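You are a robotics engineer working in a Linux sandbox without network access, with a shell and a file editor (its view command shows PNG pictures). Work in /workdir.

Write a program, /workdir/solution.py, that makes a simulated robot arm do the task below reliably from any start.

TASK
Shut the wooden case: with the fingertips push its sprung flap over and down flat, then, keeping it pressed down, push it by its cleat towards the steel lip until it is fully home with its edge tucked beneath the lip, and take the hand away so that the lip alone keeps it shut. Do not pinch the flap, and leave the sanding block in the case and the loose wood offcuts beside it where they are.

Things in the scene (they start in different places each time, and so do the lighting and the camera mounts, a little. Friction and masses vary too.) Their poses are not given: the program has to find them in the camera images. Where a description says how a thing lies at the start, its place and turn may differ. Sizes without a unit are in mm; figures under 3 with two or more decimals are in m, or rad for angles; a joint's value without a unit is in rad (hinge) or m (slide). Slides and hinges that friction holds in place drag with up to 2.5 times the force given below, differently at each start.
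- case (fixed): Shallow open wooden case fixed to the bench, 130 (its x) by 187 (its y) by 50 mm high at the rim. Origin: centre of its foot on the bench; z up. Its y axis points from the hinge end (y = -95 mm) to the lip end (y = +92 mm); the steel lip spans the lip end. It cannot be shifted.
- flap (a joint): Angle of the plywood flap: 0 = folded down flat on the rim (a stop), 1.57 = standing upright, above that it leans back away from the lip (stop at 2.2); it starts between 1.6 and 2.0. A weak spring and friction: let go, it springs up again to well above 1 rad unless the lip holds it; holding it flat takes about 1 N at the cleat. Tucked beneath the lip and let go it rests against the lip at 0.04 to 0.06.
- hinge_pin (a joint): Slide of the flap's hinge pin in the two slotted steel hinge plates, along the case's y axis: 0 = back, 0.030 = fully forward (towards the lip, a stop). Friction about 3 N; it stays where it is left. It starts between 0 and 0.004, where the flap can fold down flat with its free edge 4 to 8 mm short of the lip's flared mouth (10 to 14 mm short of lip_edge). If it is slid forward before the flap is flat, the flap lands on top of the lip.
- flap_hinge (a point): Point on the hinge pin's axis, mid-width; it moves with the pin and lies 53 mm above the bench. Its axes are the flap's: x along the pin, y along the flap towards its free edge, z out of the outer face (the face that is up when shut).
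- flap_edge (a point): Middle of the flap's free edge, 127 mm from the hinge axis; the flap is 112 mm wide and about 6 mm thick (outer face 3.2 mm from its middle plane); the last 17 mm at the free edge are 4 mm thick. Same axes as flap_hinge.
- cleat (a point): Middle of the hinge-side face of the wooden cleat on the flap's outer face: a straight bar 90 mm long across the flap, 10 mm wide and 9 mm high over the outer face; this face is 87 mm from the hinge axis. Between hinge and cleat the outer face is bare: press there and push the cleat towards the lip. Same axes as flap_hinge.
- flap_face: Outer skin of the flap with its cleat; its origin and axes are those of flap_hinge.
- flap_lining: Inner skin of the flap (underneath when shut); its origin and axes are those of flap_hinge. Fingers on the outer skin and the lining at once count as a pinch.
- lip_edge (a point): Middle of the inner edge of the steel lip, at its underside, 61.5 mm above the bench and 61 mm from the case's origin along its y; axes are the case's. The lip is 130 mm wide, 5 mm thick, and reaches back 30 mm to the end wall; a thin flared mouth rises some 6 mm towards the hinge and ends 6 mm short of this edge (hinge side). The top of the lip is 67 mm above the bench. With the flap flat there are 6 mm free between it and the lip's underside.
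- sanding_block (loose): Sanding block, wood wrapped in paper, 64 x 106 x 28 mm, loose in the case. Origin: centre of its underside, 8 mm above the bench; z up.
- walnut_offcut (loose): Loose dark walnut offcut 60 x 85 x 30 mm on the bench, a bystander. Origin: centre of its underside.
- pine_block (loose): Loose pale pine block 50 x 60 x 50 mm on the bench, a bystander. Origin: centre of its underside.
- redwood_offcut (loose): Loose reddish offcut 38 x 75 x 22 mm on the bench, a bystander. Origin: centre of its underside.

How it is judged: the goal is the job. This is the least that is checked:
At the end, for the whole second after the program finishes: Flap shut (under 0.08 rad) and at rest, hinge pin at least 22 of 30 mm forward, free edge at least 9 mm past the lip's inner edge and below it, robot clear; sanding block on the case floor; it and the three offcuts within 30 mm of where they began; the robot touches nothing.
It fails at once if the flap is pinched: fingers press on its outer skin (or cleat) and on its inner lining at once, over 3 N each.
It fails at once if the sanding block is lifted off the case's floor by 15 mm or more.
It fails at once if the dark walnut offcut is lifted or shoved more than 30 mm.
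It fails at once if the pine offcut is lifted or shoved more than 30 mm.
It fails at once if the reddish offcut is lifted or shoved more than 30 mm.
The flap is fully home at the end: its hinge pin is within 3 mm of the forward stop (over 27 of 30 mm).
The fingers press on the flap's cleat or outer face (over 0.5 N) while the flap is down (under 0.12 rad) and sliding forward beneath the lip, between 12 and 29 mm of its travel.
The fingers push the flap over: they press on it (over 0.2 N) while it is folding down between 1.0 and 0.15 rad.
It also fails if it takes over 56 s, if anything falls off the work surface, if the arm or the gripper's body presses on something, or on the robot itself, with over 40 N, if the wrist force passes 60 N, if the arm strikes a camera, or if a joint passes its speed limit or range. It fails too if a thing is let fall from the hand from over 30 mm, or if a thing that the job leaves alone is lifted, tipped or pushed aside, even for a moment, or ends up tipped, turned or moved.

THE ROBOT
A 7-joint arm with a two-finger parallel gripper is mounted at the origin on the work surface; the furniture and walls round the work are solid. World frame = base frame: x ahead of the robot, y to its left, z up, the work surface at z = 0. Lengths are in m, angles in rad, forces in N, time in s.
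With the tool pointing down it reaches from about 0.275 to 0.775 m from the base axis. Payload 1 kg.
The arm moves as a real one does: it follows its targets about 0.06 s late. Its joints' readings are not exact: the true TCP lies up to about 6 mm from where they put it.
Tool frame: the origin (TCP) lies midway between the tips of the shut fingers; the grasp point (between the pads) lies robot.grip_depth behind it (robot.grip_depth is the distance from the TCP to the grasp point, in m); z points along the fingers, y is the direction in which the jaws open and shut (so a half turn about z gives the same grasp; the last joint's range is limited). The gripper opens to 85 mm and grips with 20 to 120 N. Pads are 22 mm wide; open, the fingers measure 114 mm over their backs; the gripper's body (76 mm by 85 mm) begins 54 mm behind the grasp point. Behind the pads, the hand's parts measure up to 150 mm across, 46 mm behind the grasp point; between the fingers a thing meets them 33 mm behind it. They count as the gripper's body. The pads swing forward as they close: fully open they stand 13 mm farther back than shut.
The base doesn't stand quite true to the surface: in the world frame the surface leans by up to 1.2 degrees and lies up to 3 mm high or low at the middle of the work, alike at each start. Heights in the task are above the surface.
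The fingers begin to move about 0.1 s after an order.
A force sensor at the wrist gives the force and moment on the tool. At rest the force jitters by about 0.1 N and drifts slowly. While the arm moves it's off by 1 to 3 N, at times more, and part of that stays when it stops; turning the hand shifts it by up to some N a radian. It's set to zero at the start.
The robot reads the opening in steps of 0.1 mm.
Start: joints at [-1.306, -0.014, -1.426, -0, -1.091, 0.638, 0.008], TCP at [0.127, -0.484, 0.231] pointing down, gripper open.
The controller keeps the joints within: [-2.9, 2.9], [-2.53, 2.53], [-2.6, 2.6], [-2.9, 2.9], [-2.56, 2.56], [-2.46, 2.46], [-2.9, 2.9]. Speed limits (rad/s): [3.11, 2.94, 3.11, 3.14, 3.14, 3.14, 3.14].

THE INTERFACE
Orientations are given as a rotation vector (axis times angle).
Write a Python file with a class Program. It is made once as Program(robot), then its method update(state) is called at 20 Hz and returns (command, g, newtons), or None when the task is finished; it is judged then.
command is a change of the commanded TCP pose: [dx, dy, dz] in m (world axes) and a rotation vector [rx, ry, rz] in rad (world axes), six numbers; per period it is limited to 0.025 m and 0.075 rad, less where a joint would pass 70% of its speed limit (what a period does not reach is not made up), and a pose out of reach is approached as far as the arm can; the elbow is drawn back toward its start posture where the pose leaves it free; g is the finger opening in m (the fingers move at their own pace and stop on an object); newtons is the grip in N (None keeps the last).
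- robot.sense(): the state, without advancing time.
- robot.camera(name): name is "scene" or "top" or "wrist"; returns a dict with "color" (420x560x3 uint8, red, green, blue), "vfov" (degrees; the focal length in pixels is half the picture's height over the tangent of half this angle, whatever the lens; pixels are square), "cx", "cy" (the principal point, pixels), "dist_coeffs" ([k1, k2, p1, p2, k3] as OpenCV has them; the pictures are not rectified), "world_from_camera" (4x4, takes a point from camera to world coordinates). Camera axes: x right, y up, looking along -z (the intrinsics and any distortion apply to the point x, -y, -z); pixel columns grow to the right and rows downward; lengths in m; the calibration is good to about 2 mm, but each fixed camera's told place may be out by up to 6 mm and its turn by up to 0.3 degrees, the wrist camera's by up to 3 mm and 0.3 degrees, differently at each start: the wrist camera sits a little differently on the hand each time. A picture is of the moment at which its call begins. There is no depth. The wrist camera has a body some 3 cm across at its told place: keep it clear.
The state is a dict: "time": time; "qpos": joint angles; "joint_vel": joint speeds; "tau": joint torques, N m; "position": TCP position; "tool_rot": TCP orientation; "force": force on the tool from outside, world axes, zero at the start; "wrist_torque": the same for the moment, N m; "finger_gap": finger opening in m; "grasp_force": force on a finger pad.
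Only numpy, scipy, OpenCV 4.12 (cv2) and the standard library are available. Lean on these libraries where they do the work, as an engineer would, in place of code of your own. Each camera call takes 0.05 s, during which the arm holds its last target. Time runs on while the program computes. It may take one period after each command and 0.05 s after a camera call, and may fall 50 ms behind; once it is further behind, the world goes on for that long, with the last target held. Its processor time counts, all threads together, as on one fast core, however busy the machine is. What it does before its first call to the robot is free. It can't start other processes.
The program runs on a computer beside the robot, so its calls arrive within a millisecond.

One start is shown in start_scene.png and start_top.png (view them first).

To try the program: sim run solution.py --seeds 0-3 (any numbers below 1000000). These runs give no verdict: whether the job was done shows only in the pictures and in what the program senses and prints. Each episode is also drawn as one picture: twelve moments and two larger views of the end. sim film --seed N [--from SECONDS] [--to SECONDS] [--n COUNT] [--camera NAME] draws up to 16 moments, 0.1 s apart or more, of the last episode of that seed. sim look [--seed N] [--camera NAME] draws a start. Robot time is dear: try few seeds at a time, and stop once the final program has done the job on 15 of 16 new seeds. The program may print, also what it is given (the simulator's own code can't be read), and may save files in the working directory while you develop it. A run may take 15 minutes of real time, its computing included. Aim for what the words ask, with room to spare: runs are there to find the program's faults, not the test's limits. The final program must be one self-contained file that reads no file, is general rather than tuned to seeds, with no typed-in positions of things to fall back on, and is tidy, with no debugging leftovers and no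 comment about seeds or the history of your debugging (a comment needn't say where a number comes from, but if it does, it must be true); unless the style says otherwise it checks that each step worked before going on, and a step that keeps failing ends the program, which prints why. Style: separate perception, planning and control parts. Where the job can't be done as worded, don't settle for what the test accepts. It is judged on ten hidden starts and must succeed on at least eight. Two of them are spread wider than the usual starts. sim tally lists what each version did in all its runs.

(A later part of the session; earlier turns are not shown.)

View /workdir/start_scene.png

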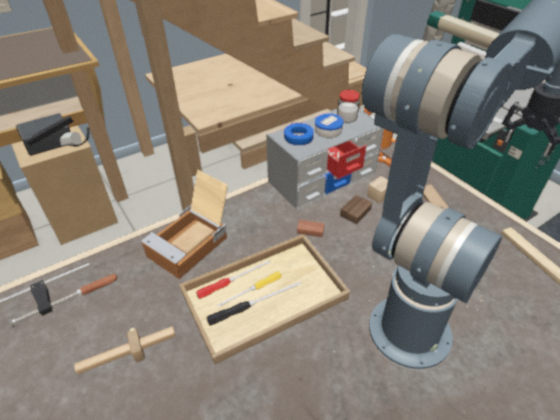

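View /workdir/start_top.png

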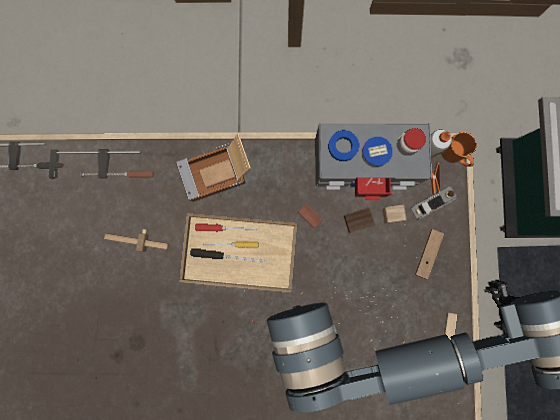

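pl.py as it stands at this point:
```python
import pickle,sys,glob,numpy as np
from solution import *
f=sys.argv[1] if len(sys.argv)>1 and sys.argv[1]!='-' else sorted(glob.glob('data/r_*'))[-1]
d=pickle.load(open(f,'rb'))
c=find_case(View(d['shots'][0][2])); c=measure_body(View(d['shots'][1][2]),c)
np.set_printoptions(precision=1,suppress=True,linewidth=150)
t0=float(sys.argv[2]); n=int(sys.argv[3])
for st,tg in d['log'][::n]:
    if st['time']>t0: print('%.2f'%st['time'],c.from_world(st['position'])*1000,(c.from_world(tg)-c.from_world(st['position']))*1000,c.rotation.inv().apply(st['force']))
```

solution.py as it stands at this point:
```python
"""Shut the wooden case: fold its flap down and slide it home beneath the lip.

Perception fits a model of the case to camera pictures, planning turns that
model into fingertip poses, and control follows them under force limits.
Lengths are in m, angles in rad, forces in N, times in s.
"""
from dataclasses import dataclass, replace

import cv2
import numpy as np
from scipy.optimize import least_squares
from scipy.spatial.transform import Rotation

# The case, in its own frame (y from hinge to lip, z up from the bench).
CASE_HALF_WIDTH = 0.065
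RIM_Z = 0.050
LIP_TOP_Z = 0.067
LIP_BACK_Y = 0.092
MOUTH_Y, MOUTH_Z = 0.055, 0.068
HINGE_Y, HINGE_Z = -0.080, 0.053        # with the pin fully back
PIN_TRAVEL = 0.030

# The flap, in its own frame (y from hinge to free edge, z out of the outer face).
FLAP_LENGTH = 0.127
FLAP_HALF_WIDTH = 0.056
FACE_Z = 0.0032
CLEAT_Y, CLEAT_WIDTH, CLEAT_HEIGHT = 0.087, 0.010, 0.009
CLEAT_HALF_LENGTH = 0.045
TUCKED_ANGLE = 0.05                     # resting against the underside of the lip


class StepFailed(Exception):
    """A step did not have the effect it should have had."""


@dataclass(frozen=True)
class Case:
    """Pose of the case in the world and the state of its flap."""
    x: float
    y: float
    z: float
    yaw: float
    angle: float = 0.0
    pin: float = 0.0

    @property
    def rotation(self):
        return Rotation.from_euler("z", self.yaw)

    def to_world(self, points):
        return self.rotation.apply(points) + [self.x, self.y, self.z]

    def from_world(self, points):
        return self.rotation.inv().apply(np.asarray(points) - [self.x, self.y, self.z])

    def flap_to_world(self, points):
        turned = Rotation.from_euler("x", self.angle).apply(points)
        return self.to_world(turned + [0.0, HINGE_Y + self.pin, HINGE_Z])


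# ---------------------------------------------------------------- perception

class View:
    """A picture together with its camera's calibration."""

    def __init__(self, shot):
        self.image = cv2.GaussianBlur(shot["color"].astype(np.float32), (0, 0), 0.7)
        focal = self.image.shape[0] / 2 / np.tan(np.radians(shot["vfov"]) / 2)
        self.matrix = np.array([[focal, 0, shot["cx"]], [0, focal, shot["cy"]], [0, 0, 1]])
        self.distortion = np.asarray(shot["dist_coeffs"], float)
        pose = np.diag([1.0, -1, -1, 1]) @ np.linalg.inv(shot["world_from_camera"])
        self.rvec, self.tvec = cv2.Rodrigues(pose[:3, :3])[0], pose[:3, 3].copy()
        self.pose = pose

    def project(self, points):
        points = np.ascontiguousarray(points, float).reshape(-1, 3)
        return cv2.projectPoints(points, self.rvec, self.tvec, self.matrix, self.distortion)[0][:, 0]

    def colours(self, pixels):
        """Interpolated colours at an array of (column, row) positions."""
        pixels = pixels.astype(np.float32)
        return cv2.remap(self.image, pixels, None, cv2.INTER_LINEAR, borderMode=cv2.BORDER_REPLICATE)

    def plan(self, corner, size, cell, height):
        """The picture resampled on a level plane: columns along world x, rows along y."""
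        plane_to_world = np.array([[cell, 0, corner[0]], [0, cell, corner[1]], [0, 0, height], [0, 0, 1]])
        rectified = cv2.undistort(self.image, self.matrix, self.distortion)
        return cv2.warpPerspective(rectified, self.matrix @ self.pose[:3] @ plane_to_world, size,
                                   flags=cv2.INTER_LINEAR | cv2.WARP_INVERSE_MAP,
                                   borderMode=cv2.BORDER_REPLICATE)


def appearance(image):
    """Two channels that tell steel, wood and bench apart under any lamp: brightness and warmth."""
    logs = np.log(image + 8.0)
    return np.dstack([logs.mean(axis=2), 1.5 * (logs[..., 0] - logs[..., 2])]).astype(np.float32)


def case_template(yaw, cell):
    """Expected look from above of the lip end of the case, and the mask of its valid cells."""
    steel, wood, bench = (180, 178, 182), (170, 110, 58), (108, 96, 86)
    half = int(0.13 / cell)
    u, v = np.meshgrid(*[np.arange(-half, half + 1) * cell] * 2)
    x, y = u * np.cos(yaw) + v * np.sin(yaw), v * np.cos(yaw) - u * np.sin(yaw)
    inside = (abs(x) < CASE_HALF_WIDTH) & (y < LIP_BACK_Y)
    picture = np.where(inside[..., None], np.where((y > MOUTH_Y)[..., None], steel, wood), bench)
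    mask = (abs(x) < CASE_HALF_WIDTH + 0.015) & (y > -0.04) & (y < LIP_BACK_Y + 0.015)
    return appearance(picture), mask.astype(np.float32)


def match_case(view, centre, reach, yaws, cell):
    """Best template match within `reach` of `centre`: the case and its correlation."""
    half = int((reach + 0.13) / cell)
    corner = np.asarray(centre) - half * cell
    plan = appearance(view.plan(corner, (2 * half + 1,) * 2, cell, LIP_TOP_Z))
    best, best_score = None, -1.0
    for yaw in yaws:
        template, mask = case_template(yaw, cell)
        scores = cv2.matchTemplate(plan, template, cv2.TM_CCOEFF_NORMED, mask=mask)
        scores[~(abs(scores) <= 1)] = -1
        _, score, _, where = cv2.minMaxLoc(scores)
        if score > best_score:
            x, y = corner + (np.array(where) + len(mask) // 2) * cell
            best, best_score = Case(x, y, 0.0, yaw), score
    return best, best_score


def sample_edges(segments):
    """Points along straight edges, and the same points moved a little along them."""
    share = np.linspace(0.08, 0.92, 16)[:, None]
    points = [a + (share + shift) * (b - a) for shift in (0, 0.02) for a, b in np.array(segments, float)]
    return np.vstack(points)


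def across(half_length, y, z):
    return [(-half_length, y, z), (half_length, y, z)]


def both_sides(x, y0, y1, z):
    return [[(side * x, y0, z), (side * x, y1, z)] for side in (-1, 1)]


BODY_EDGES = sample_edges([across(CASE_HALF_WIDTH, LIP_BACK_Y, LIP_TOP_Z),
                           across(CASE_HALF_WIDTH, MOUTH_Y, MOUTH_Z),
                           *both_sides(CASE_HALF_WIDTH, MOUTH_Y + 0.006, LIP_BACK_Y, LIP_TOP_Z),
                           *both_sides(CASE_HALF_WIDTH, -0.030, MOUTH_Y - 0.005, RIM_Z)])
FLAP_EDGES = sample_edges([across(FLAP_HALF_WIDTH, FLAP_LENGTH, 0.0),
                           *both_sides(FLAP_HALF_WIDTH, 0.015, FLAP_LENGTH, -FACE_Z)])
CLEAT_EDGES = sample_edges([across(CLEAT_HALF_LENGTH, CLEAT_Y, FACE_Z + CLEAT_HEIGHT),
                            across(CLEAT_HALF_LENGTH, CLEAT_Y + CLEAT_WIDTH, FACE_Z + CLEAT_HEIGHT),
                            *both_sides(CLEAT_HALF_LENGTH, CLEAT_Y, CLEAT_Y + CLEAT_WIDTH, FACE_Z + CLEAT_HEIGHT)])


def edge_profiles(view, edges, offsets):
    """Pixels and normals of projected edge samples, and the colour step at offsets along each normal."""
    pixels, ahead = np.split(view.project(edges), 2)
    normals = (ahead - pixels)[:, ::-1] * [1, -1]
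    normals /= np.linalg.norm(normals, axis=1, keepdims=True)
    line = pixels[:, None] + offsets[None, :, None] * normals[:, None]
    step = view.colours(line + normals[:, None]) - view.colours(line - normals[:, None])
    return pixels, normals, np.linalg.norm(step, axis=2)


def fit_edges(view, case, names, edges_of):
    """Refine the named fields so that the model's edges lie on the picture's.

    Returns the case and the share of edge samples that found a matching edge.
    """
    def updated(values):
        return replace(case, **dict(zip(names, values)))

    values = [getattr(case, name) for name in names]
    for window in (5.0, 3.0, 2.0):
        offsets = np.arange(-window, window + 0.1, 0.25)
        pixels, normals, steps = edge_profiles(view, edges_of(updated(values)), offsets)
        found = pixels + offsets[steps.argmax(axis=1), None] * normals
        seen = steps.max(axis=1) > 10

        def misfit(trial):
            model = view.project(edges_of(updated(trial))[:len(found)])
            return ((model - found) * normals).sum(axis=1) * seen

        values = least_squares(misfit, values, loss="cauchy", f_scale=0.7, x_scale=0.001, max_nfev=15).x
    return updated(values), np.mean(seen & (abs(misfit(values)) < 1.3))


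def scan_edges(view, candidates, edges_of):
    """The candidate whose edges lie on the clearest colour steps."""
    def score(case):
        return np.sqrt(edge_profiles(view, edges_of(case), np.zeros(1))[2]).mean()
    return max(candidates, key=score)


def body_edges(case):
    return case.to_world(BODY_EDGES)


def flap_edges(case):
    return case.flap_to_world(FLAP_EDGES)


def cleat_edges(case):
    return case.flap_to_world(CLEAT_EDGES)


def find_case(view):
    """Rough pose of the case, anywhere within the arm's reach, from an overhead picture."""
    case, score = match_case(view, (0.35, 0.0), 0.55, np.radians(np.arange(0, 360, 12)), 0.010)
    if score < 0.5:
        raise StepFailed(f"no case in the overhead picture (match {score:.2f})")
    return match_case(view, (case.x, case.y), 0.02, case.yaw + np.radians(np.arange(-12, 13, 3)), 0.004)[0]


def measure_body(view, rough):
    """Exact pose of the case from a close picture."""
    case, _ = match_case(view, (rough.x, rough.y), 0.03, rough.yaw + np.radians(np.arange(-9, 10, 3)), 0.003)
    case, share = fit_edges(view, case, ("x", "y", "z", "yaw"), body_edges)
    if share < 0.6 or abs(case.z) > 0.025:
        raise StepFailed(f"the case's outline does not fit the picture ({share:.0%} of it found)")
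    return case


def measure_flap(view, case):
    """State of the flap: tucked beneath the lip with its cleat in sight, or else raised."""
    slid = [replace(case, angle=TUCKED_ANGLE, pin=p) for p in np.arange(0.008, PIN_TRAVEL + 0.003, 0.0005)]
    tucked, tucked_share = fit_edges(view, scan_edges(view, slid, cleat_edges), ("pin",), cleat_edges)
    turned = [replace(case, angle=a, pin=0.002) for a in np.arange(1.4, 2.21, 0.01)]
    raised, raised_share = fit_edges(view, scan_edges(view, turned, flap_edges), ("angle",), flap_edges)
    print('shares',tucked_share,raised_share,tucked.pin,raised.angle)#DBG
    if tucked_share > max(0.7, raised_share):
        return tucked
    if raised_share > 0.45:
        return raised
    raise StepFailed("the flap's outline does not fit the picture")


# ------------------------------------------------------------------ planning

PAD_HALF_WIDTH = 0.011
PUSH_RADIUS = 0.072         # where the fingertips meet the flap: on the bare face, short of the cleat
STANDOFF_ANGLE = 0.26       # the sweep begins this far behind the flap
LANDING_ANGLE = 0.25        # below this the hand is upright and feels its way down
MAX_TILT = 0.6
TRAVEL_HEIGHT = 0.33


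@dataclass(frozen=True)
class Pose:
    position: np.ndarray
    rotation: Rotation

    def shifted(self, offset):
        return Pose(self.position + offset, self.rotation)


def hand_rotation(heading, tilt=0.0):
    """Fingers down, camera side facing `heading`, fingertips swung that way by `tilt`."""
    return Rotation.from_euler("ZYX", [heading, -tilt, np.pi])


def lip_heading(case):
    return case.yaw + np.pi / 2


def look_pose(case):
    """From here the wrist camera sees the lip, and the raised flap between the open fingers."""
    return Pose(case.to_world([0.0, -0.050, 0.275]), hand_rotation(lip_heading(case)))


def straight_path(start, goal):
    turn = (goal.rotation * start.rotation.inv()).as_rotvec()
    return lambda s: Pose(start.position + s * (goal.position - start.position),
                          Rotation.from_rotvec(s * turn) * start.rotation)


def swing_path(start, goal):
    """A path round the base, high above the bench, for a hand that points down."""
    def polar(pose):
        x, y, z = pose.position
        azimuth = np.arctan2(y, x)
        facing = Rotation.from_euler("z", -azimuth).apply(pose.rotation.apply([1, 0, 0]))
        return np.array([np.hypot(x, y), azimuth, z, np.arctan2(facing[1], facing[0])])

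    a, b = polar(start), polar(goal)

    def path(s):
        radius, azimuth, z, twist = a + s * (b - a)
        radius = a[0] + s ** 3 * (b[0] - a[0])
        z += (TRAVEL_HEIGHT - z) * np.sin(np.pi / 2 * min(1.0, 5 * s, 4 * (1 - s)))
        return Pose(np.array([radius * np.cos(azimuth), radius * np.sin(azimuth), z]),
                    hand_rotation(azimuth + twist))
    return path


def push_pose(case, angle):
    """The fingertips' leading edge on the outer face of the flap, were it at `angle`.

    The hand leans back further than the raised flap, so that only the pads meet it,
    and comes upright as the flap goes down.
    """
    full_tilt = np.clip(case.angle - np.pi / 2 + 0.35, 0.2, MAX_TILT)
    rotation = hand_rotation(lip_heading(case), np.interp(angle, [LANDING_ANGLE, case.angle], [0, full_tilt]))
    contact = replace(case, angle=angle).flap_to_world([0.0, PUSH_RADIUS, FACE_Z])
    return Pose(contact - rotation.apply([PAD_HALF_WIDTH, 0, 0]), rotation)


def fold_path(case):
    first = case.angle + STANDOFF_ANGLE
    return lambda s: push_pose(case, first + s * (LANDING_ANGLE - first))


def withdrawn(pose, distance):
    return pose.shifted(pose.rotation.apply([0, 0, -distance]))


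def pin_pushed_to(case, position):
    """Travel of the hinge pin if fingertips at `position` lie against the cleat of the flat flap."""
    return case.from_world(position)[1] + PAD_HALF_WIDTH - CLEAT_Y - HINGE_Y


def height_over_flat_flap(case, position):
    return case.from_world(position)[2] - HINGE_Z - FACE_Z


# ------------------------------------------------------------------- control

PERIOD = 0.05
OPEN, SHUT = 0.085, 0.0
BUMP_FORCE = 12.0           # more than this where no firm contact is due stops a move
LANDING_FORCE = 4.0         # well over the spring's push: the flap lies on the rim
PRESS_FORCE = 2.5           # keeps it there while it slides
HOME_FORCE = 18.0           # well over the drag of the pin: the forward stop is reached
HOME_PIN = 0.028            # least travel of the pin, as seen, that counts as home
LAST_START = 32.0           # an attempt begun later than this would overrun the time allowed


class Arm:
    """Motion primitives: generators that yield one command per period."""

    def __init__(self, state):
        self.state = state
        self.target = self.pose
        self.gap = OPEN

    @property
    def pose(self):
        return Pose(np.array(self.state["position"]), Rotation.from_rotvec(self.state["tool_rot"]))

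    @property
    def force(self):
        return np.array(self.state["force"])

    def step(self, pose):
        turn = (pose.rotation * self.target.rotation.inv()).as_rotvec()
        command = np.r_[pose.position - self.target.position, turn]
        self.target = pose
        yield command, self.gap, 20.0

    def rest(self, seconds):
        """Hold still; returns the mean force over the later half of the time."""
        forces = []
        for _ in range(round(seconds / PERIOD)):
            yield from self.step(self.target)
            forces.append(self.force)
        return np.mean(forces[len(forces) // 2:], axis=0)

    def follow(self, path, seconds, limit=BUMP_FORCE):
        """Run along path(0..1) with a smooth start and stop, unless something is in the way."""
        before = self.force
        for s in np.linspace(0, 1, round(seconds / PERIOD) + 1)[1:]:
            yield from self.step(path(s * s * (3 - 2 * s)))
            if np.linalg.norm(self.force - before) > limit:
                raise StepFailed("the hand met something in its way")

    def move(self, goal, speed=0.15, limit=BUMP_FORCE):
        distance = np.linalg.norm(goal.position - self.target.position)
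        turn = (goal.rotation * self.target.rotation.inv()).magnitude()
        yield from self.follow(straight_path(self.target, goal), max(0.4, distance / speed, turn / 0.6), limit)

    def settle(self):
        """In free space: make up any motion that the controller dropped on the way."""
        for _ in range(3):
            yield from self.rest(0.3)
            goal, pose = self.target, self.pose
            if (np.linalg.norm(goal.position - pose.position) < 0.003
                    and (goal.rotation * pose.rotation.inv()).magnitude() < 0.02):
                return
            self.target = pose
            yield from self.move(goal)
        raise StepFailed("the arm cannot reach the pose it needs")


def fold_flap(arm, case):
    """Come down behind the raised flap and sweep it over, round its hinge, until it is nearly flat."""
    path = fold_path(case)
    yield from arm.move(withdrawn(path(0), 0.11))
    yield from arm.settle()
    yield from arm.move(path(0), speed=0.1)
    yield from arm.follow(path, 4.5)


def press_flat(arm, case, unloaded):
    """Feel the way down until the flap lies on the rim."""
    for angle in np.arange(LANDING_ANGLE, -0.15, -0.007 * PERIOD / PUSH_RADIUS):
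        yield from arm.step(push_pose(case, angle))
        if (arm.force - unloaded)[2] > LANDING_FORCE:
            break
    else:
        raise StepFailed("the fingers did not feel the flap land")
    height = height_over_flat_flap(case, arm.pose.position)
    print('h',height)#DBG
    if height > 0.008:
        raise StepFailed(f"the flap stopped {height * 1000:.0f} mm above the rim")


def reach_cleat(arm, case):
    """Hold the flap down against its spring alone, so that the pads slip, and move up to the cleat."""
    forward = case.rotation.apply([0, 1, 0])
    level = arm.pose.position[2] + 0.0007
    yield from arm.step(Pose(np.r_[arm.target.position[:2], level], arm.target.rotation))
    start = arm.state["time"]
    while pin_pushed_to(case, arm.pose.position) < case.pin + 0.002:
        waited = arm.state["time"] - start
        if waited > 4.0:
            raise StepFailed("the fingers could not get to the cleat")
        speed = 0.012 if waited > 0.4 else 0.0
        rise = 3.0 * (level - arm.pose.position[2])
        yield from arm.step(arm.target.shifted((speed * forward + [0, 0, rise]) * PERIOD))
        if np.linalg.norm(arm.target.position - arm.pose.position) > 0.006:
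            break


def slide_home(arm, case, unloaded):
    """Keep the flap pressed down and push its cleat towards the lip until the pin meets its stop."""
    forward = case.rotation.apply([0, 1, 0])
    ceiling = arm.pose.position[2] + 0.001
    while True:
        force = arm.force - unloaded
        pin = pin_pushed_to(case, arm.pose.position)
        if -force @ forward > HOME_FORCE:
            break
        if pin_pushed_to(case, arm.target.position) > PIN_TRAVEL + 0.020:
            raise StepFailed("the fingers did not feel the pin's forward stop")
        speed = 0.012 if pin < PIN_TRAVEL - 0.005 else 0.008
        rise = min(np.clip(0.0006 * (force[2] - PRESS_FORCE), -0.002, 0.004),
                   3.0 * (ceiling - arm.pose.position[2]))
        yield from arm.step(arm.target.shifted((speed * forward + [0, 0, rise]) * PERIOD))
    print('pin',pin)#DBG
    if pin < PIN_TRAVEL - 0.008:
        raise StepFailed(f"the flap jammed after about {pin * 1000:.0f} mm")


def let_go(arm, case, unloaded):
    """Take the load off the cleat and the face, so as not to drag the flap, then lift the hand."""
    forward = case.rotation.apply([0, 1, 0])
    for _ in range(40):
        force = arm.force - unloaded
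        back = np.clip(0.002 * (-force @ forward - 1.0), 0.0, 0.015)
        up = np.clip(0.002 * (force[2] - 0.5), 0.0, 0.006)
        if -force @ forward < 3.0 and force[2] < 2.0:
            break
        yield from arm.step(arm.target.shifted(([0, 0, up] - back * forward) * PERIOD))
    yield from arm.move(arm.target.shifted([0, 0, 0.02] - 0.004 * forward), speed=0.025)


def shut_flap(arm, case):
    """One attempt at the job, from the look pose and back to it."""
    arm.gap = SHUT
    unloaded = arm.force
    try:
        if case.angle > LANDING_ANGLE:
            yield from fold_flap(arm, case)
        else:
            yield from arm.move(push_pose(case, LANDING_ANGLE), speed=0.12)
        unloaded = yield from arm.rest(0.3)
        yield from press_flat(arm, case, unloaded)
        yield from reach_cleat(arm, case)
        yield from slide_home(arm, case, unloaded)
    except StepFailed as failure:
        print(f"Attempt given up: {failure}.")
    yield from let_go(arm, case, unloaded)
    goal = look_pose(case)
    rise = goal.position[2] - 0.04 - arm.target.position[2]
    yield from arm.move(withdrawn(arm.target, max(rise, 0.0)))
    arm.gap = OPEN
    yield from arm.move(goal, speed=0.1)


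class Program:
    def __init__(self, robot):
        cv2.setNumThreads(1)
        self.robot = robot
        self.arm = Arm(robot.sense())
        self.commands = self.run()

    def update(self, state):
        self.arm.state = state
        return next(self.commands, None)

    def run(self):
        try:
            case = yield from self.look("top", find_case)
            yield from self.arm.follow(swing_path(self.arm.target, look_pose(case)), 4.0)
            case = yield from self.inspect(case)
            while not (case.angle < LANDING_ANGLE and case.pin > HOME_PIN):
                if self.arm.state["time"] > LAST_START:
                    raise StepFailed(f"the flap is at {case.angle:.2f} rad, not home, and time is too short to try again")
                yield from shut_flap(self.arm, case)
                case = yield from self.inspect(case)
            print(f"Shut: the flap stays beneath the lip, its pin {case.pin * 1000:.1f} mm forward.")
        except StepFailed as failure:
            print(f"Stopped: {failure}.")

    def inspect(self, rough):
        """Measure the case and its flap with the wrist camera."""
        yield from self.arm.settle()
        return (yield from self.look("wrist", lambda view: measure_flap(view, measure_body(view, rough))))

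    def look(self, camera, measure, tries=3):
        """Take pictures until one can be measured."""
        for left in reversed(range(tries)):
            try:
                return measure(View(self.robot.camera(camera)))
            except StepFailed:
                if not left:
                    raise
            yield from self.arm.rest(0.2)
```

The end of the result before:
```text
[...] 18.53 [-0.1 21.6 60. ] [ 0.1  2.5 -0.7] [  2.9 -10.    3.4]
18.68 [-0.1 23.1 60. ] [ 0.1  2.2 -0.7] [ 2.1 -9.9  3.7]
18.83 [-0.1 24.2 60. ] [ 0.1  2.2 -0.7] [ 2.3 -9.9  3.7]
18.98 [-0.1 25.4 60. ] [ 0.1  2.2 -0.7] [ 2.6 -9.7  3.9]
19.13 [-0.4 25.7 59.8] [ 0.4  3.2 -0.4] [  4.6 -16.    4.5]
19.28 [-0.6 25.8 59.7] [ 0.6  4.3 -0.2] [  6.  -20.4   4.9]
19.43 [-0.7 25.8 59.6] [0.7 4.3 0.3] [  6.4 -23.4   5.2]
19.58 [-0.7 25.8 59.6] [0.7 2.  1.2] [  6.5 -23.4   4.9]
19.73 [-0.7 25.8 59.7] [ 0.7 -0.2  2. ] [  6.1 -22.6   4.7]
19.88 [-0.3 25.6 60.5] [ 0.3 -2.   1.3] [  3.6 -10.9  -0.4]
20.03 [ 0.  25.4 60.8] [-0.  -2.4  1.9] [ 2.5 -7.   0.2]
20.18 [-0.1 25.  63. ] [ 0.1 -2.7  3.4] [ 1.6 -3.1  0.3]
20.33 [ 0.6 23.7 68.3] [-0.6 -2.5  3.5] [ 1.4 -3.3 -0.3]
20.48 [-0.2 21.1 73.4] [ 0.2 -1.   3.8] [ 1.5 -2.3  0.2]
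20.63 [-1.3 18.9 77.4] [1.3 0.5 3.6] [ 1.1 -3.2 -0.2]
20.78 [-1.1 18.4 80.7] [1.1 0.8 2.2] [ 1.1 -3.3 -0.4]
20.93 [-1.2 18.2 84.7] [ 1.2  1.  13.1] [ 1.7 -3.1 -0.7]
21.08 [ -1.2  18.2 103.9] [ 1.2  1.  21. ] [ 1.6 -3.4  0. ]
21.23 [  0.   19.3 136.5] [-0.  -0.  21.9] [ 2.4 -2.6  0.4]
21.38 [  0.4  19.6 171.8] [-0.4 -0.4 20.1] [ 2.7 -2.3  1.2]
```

```bash
cd /workdir; python3 - <<'E'
s=open('solution.py').read()
a=s.index('def reach_cleat'); b=s.index('def slide_home')
s=s[:a]+'''def reach_cleat(arm, case, unloaded):
    """Hold the flap down against its spring alone, so that the pads slip, and move up to the cleat."""
    forward = case.rotation.apply([0, 1, 0])
    level = arm.pose.position[2] + 0.0007
    yield from arm.rest(0.1)
    for _ in range(20):
        if (arm.force - unloaded)[2] < PRESS_FORCE:
            break
        yield from arm.step(arm.target.shifted([0, 0, 0.006 * PERIOD]))
    while pin_pushed_to(case, arm.target.position) < case.pin + 0.004:
        rise = 3.0 * (level - arm.pose.position[2])
        yield from arm.step(arm.target.shifted((SLIDE_SPEED * forward + [0, 0, rise]) * PERIOD))


'''+s[b:]
s=s.replace("yield from reach_cleat(arm, case)","yield from reach_cleat(arm, case, unloaded)")
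s=s.replace("speed = 0.012 if pin < PIN_TRAVEL - 0.005 else 0.008","speed = SLIDE_SPEED if pin < PIN_TRAVEL - 0.005 else HOMING_SPEED")
s=s.replace("-0.007 * PERIOD / PUSH_RADIUS","-LANDING_SPEED * PERIOD / PUSH_RADIUS")
s=s.replace("BUMP_FORCE = 12.0 ","LANDING_SPEED, SLIDE_SPEED, HOMING_SPEED = 0.007, 0.012, 0.008\nBUMP_FORCE = 12.0 ")
s=s.replace("if height > 0.008:","if height > 0.010:")
s=s.replace("0.0, 0.006)\n        if -force","0.0, 0.008)\n        if -force")
s=s.replace("np.interp(angle, [LANDING_ANGLE, case.angle], [0, full_tilt])","np.interp(angle, [LANDING_ANGLE, np.pi / 2], [0, full_tilt])")
s=s.replace('''        radius, azimuth, z, twist = a + s * (b - a)
''','''        _, azimuth, z, twist = a + s * (b - a)
''')
s=s.replace("def move(self, goal, speed=0.15, limit=BUMP_FORCE)","def move(self, goal, speed=0.15)").replace("turn / 0.6), limit)","turn / 0.6))")
s=s.replace("def follow(self, path, seconds, limit=BUMP_FORCE)","def follow(self, path, seconds)").replace("before) > limit:","before) > BUMP_FORCE:")
s=s.replace("self.arm.state[\"time\"] > LAST_START:\n                    raise StepFailed(f\"the flap is at {case.angle:.2f} rad, not home, and time is too short to try again\")","self.arm.state[\"time\"] > LAST_START:\n                    raise StepFailed(\"the flap is still not home, and time is too short to try again\")")
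open('solution.py','w').write(s)
E
cat > faultA.py <<'E'

_sh=slide_home; _n=[0]
def slide_home(arm,case,unloaded):
    _n[0]+=1
    for c in _sh(arm,case,unloaded):
        yield c
        if _n[0]==1 and pin_pushed_to(case,arm.pose.position)>FP: raise StepFailed('injected')
E
(cat solution.py; echo FP=0.021; cat faultA.py devtail.py) > devA.py; (cat solution.py; echo FP=-1; cat faultA.py devtail.py) > devB.py
sim run devA.py --seeds 8;  python3 pl.py - 13.5 3 | head -34; sim run devB.py --seeds 9
```

```text
seed 8: ran (35.93 s, 1.23 s of it while the program computed)
  peaks (forces smoothed over 0.04 s; joint_speed as a share of its limit): {'wrist_N': 17.54, 'joint_speed': 0.29}
  printed:
    shares 0.171875 0.6041666666666666 0.020000091587196886 1.654350656673373
    h 0.0024091319424007856
    Attempt given up: injected.
    shares 1.0 0.16666666666666666 0.01947673543879009 1.4801606072844369
    h 0.0023610505043512252
    pin 0.031249678769935813
    shares 1.0 0.16666666666666666 0.030809783024492228 1.4382367043374815
    Shut: the flap stays beneath the lip, its pin 30.8 mm forward.
    data/r_1799220136258154147.pkl
seed 8 drawn, picture: /workdir/pics/film_8_8.png
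1 run
13.56 [  0.4 -18.2  65.9] [-0.4  0.3 -1.6] [6.  4.7 1.7]
13.71 [  0.3 -18.1  64.8] [-0.3  0.4 -1.4] [6.2 5.  1.3]
13.86 [  0.1 -18.   63.7] [-0.1  0.5 -1.4] [6.4 4.9 1.6]
14.01 [  0.  -17.9  62.6] [-0.   0.5 -1.3] [6.4 4.7 1.3]
14.16 [  0.  -17.8  61.5] [-0.   0.5 -1.3] [6.  4.1 1.3]
14.31 [ -0.  -17.7  60.5] [ 0.   0.5 -1.3] [6.4 4.  1.5]
14.46 [ -0.1 -17.6  59.4] [ 0.1  0.5 -1.3] [6.6 3.9 1.6]
14.61 [ -0.  -17.5  58.6] [ 0.   0.4 -1.2] [5.9 3.3 5.3]
14.76 [  0.  -17.5  58.5] [-0.   0.4 -0.5] [5.7 2.9 6.6]
14.91 [  0.  -17.5  58.5] [-0.   0.4  0.4] [5.2 3.  6.4]
15.06 [  0.  -17.5  58.5] [-0.   0.4  1.3] [5.5 3.  6.7]
15.21 [  0.  -17.5  58.5] [-0.   0.4  2.2] [5.5 2.9 6.5]
15.36 [  0.  -17.5  58.5] [-0.   0.4  3.1] [5.5 2.8 6.5]
15.51 [  0.  -17.5  58.5] [-0.   0.4  4. ] [5.4 3.  6.8]
15.66 [  0.  -17.5  58.5] [-0.   0.4  4.9] [5.7 3.2 6.5]
15.81 [ -0.2 -17.4  58.5] [0.2 2.2 5.2] [ 7.9 -0.1  6.4]
15.96 [ -0.8 -16.4  58.8] [0.8 2.9 5.2] [6.4 2.1 2.4]
16.11 [ -1.5 -14.1  60.8] [1.5 2.5 3. ] [4.6 3.8 0.4]
16.26 [ -0.2 -11.8  63.2] [ 0.2  1.9 -0.9] [4.5 3.7 0.9]
16.41 [ -0.1 -10.1  63.5] [ 0.1  2.  -3.1] [5.1 3.3 1. ]
16.56 [-1.  -8.7 61. ] [ 1.   2.5 -1.8] [5.4 3.  1.1]
16.71 [-1.  -6.9 59.4] [ 1.   2.4 -0.5] [5.  3.3 1.5]
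16.86 [-0.3 -4.8 59.5] [ 0.3  2.1 -0.6] [4.6 3.5 0.5]
17.01 [ 0.1 -2.4 59.5] [-0.1  1.6 -0.7] [4.7 3.4 0.9]
17.16 [ 0.3 -0.7 59.5] [-0.3  1.7 -0.8] [5.7 1.1 1.5]
17.31 [ 0.1  0.4 59.3] [-0.1  2.3 -0.6] [ 6.  -1.5  1. ]
17.46 [ 0.1  2.2 59.2] [-0.1  2.4 -0.7] [ 5.6 -1.5  1.4]
17.61 [ 0.1  4.  59. ] [-0.1  2.3 -0.7] [ 5.7 -1.4  1.6]
17.76 [ 0.2  5.8 58.9] [-0.2  2.3 -0.8] [ 5.8 -1.1  2. ]
17.91 [ 0.2  7.6 58.9] [-0.2  2.3 -0.9] [ 5.4 -1.7  2.6]
18.06 [ 0.2  9.4 58.8] [-0.2  2.3 -0.9] [ 6.  -1.2  2.6]
18.21 [ 0.2 11.2 58.8] [-0.2  2.3 -0.9] [ 5.8 -1.5  2.8]
18.36 [ 0.2 13.  58.8] [-0.2  2.3 -0.9] [ 5.6 -1.4  3. ]
18.51 [ 0.2 14.8 58.8] [-0.2  2.3 -1. ] [ 5.4 -1.6  3.6]
seed 9: ran (7.65 s, 1.45 s of it while the program computed)
  peaks (forces smoothed over 0.04 s; joint_speed as a share of its limit): {'wrist_N': 0.61, 'joint_speed': 0.31}
  printed:
    Stopped: the case's outline does not fit the picture (0% of it found).
    data/r_1799220164245948852.pkl
seed 9 drawn, picture: /workdir/pics/film_9_9.png
1 run
```

```bash
cd /workdir; cat > t3.py <<'E'
from solution import *
import pickle,glob
for f in sorted(glob.glob('data/[pr]_*')):
    d=pickle.load(open(f,'rb')); sh=d['top'] if 'top' in d else d['shots'][0][2]
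    c,s=match_case(View(sh),(0.35, 0.0), 0.55, np.radians(np.arange(0, 360, 12)), 0.010); print(f,np.round([c.x,c.y,c.yaw,s],3))
cv2.imwrite('m.png',np.hstack([d['shots'][0][2]['color'],d['shots'][1][2]['color']])[...,::-1])
E
python3 t3.py
```

View /workdir/m.png

```text
data/p_1799219674942521925.pkl [0.56  0.29  0.    0.806]
data/p_1799219675155070990.pkl [0.54  0.26  5.864 0.876]
data/r_1799219895856349659.pkl [0.56  0.29  0.    0.806]
data/r_1799220022476392228.pkl [0.54  0.24  6.074 0.817]
data/r_1799220023510017367.pkl [0.56  0.31  5.864 0.844]
data/r_1799220136258154147.pkl [0.5   0.37  0.209 0.765]
data/r_1799220164245948852.pkl [-0.2   -0.18   5.027  0.734]
```

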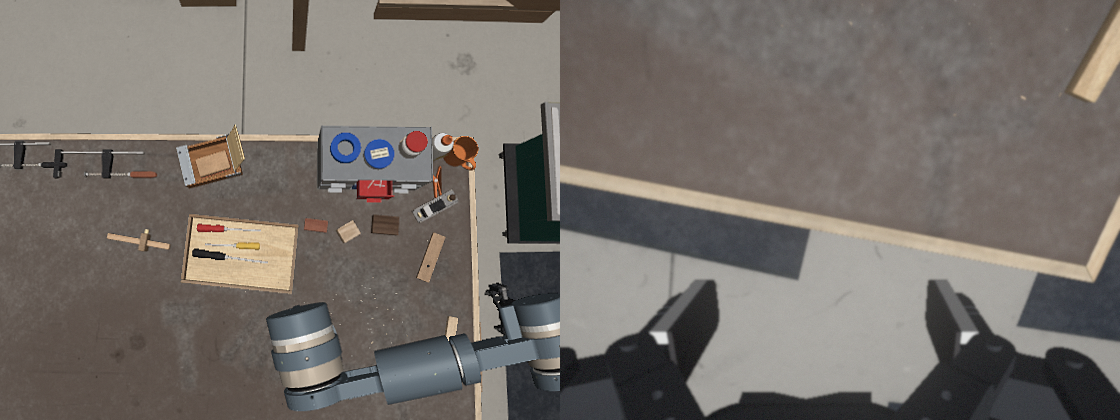

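```bash
cd /workdir; for s in $(seq 14 61); do sim look --seed $s --camera top >/dev/null; done; ls pics | grep -c look
python3 - <<'E'
s=open('solution.py').read()
a=s.index('def match_case'); b=s.index('def sample_edges')
s=s[:a]+'''def likeness(plan, template, mask):
    """At each place, 1 where the pattern and its contrast both agree, 0 where they are unrelated."""
    def correlate(image, kernel):
        return cv2.filter2D(image, -1, kernel, borderType=cv2.BORDER_REPLICATE)

    weights = mask / mask.sum()
    covariance, variances = 0.0, correlate((plan ** 2).sum(axis=2), weights)
    for channel, wanted in zip(cv2.split(plan), cv2.split(template)):
        wanted = wanted - (wanted * weights).sum()
        covariance += correlate(channel, wanted * weights)
        variances += (wanted ** 2 * weights).sum() - correlate(channel, weights) ** 2
    return 2 * covariance / variances


def match_case(view, centre, reach, yaws, cell):
    """Best match within `reach` of `centre`, in sight and in the arm's range: the case and its likeness."""
    half = int((reach + 0.13) / cell)
    corner = np.asarray(centre) - half * cell
    plan = appearance(view.plan(corner, (2 * half + 1,) * 2, cell, LIP_TOP_Z))
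    x, y = np.meshgrid(*(corner[:, None] + np.arange(2 * half + 1) * cell))
    allowed = ((np.hypot(x - centre[0], y - centre[1]) <= reach)
               & (np.hypot(x, y) > ARM_RANGE[0]) & (np.hypot(x, y) < ARM_RANGE[1])
               & view.sees(np.dstack([x, y, np.full_like(x, LIP_TOP_Z)])).reshape(x.shape))
    scores = np.array([likeness(plan, *case_template(yaw, cell)) * allowed for yaw in yaws])
    turn, row, column = np.unravel_index(scores.argmax(), scores.shape)
    return Case(x[row, column], y[row, column], 0.0, yaws[turn]), scores.max()


'''+s[b:]
s=s.replace('''    def colours(self''','''    def sees(self, points):
        pixels = self.project(points)
        return np.all((pixels >= 0) & (pixels < self.image.shape[1::-1]), axis=1)

    def colours(self''')
s=s.replace('''

class StepFailed''','''
ARM_RANGE = (0.275, 0.80)               # of the case from the base axis


class StepFailed''')
s=s.replace("match_case(view, (0.35, 0.0), 0.55, np.radians(np.arange(0, 360, 12)), 0.010)","match_case(view, (0.0, 0.0), ARM_RANGE[1], np.radians(np.arange(0, 360, 10)), 0.008)")
s=s.replace("for _ in range(20):","for _ in range(14):")
open('solution.py','w').write(s)
E
cat > t4.py <<'E'
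import solution as S
from solution import *
import pickle,glob,time
cv2.setNumThreads(1)
sh=pickle.load(open(sorted(glob.glob('data/p_*'))[0],'rb'))['top']
for i in list(range(1,13))+list(range(15,63)):
    v=View(dict(sh,color=cv2.imread('pics/look_%d.png'%i)[...,::-1].copy()))
    t=time.process_time(); Y=np.radians(np.arange(0,360,10))
    c,s=match_case(v,(0,0),.8,Y,.008); t=time.process_time()-t
    sees=v.sees; v.sees=lambda p:sees(p)&(np.hypot(p[...,0]-c.x,p[...,1]-c.y)>.06).ravel()
    c2,s2=match_case(v,(0,0),.8,Y,.008); v.sees=sees
    c3,s3=match_case(v,(c.x,c.y),.06,c.yaw+np.radians(np.arange(40,321,10)),.008)
    print(i,np.round([c.x,c.y,(np.degrees(c.yaw)+180)%360-180,s],2),'rival',np.round([c2.x,c2.y,s2],2),'turned %.2f'%s3,'t %.2f'%t)
E
OPENBLAS_NUM_THREADS=1 python3 t4.py
```

```text
62
1 [  0.53   0.26 -30.     0.76] rival [ 0.62 -0.48  0.63] turned 0.56 t 7.47
2 [0.56 0.3  0.   0.76] rival [ 0.6  -0.49  0.63] turned 0.57 t 7.53
3 [  0.53   0.33 -30.     0.77] rival [ 0.43 -0.21  0.66] turned 0.55 t 7.56
4 [  0.53   0.25 -10.     0.75] rival [ 0.45 -0.21  0.65] turned 0.60 t 7.16
5 [  0.57   0.2  -10.     0.72] rival [ 0.46 -0.21  0.66] turned 0.54 t 7.87
6 [  0.55   0.3  -20.     0.73] rival [ 0.46 -0.19  0.64] turned 0.60 t 7.44
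7 [ 0.49  0.38 20.    0.73] rival [ 0.45 -0.2   0.61] turned 0.62 t 7.89
8 [ 0.57  0.31 10.    0.71] rival [ 0.45 -0.23  0.64] turned 0.60 t 7.96
9 [  0.5    0.23 -20.     0.79] rival [ 0.46 -0.18  0.62] turned 0.55 t 7.34
10 [  0.49   0.21 -30.     0.8 ] rival [ 0.42 -0.22  0.64] turned 0.57 t 7.80
11 [  0.55   0.32 -20.     0.77] rival [ 0.44 -0.2   0.63] turned 0.52 t 7.37
12 [  0.58   0.34 -20.     0.7 ] rival [ 0.47 -0.22  0.67] turned 0.53 t 7.68
15 [ 0.52  0.26 20.    0.75] rival [ 0.44 -0.22  0.63] turned 0.52 t 7.68
16 [  0.51   0.2  -30.     0.78] rival [ 0.46 -0.22  0.67] turned 0.51 t 7.82
17 [  0.56   0.14 -10.     0.75] rival [ 0.46 -0.22  0.64] turned 0.54 t 7.50
18 [  0.5    0.18 -10.     0.74] rival [ 0.47 -0.22  0.65] turned 0.56 t 7.52
19 [  0.54   0.31 -30.     0.77] rival [ 0.58 -0.49  0.63] turned 0.53 t 7.48
20 [  0.54   0.25 -30.     0.75] rival [ 0.46 -0.21  0.61] turned 0.59 t 7.71
21 [0.55 0.33 0.   0.8 ] rival [ 0.46 -0.2   0.63] turned 0.54 t 7.08
22 [  0.54   0.3  -30.     0.73] rival [ 0.42 -0.2   0.64] turned 0.54 t 7.74
23 [0.51 0.28 0.   0.74] rival [ 0.42 -0.22  0.65] turned 0.61 t 7.32
24 [  0.55   0.35 -30.     0.74] rival [ 0.58 -0.46  0.65] turned 0.50 t 8.07
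25 [0.5  0.2  0.   0.78] rival [ 0.46 -0.22  0.64] turned 0.55 t 7.65
26 [  0.58   0.29 -10.     0.69] rival [ 0.46 -0.2   0.64] turned 0.55 t 8.03
27 [ 0.51  0.2  10.    0.75] rival [ 0.45 -0.21  0.64] turned 0.48 t 8.12
28 [  0.54   0.22 -20.     0.75] rival [ 0.46 -0.19  0.61] turned 0.54 t 7.52
29 [  0.51   0.27 -30.     0.78] rival [ 0.46 -0.19  0.65] turned 0.57 t 7.61
30 [  0.52   0.2  -20.     0.82] rival [ 0.43 -0.22  0.63] turned 0.54 t 7.59
31 [0.57 0.29 0.   0.77] rival [ 0.46 -0.22  0.62] turned 0.54 t 7.23
32 [  0.49   0.18 -10.     0.71] rival [ 0.46 -0.2   0.62] turned 0.55 t 7.16
33 [  0.52   0.4  -10.     0.75] rival [ 0.45 -0.2   0.63] turned 0.51 t 7.35
34 [  0.51   0.31 -20.     0.75] rival [ 0.42 -0.22  0.64] turned 0.60 t 7.47
35 [ 0.56  0.31 10.    0.69] rival [ 0.47 -0.21  0.67] turned 0.53 t 7.43
36 [ 0.52  0.35 20.    0.7 ] rival [ 0.46 -0.21  0.63] turned 0.49 t 7.52
37 [  0.48   0.15 -10.     0.74] rival [ 0.44 -0.22  0.66] turned 0.54 t 7.12
38 [ 0.5   0.35 10.    0.74] rival [ 0.56 -0.49  0.65] turned 0.53 t 7.22
39 [0.56 0.18 0.   0.71] rival [ 0.44 -0.22  0.66] turned 0.59 t 7.83
40 [  0.54   0.18 -10.     0.77] rival [ 0.61 -0.5   0.67] turned 0.58 t 7.65
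41 [  0.53   0.28 -30.     0.78] rival [ 0.44 -0.23  0.66] turned 0.59 t 7.56
42 [ 0.5   0.36 20.    0.72] rival [ 0.43 -0.21  0.63] turned 0.48 t 7.96
43 [ 0.5   0.25 10.    0.68] rival [ 0.42 -0.21  0.66] turned 0.53 t 7.91
44 [ 0.54  0.21 20.    0.76] rival [ 0.46 -0.22  0.63] turned 0.52 t 8.01
45 [ 0.5   0.17 30.    0.72] rival [ 0.59 -0.5   0.63] turned 0.57 t 6.98
46 [ 0.52  0.38 10.    0.65] rival [ 0.44 -0.21  0.64] turned 0.53 t 7.80
47 [0.58 0.18 0.   0.73] rival [ 0.47 -0.22  0.64] turned 0.57 t 8.20
48 [  0.56   0.26 -30.     0.73] rival [ 0.62 -0.5   0.66] turned 0.59 t 7.93
49 [ 0.53  0.3  10.    0.75] rival [ 0.44 -0.22  0.63] turned 0.57 t 7.09
50 [0.57 0.35 0.   0.71] rival [ 0.44 -0.22  0.64] turned 0.59 t 7.50
51 [ 0.54  0.34 20.    0.71] rival [ 0.57 -0.49  0.66] turned 0.49 t 8.27
52 [  0.58   0.35 -20.     0.78] rival [ 0.58 -0.46  0.67] turned 0.57 t 7.87
53 [  0.54   0.27 -30.     0.76] rival [ 0.58 -0.47  0.69] turned 0.51 t 7.48
54 [ 0.56  0.3  20.    0.71] rival [ 0.45 -0.23  0.63] turned 0.55 t 7.82
55 [0.56 0.23 0.   0.72] rival [ 0.44 -0.21  0.64] turned 0.56 t 7.82
56 [  0.51   0.34 -20.     0.75] rival [ 0.46 -0.2   0.63] turned 0.61 t 7.45
57 [ 0.52  0.24 10.    0.78] rival [ 0.59 -0.46  0.64] turned 0.51 t 7.39
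58 [  0.52   0.17 -10.     0.76] rival [ 0.57 -0.5   0.66] turned 0.51 t 7.61
59 [  0.51   0.32 -20.     0.8 ] rival [ 0.46 -0.19  0.63] turned 0.55 t 7.94
60 [  0.5    0.26 -10.     0.76] rival [ 0.58 -0.46  0.64] turned 0.54 t 7.48
61 [ 0.52  0.19 20.    0.69] rival [ 0.59 -0.51  0.69] turned 0.49 t 7.53
62 [ 0.58  0.18 10.    0.71] rival [ 0.46 -0.23  0.65] turned 0.62 t 7.47
```

```bash
cd /workdir; cat > t5.py <<'E'
from solution import *
import pickle,glob
out=[]
for i in (17,37,46,61,43,26,7,45):
    im=cv2.imread('pics/look_%d.png'%i)[...,::-1].astype(np.float32)
    b=cv2.GaussianBlur(im,(0,0),.7)
    L=np.log(b+8); med=np.median(L.reshape(-1,3),axis=0); L-=med; print(np.exp(med).round())
    warm=L[...,0]-L[...,2]; br=L.mean(2)
    f=lambda a:np.dstack([np.clip(a,0,1)*255]*3)
    out.append(np.hstack([x[110:260,130:490] for x in (im,f(warm),f(br+.3),f((L[...,0]-L[...,1])*2))]))
cv2.imwrite('m.png',np.vstack(out)[...,::-1].astype(np.uint8))
E
python3 t5.py
```

View /workdir/m.png

```text
[125. 118. 111.]
[117. 110. 104.]
[115. 105.  93.]
[117. 110. 104.]
[115. 108. 102.]
[107. 100.  95.]
[118. 111. 103.]
[107. 101.  94.]
```

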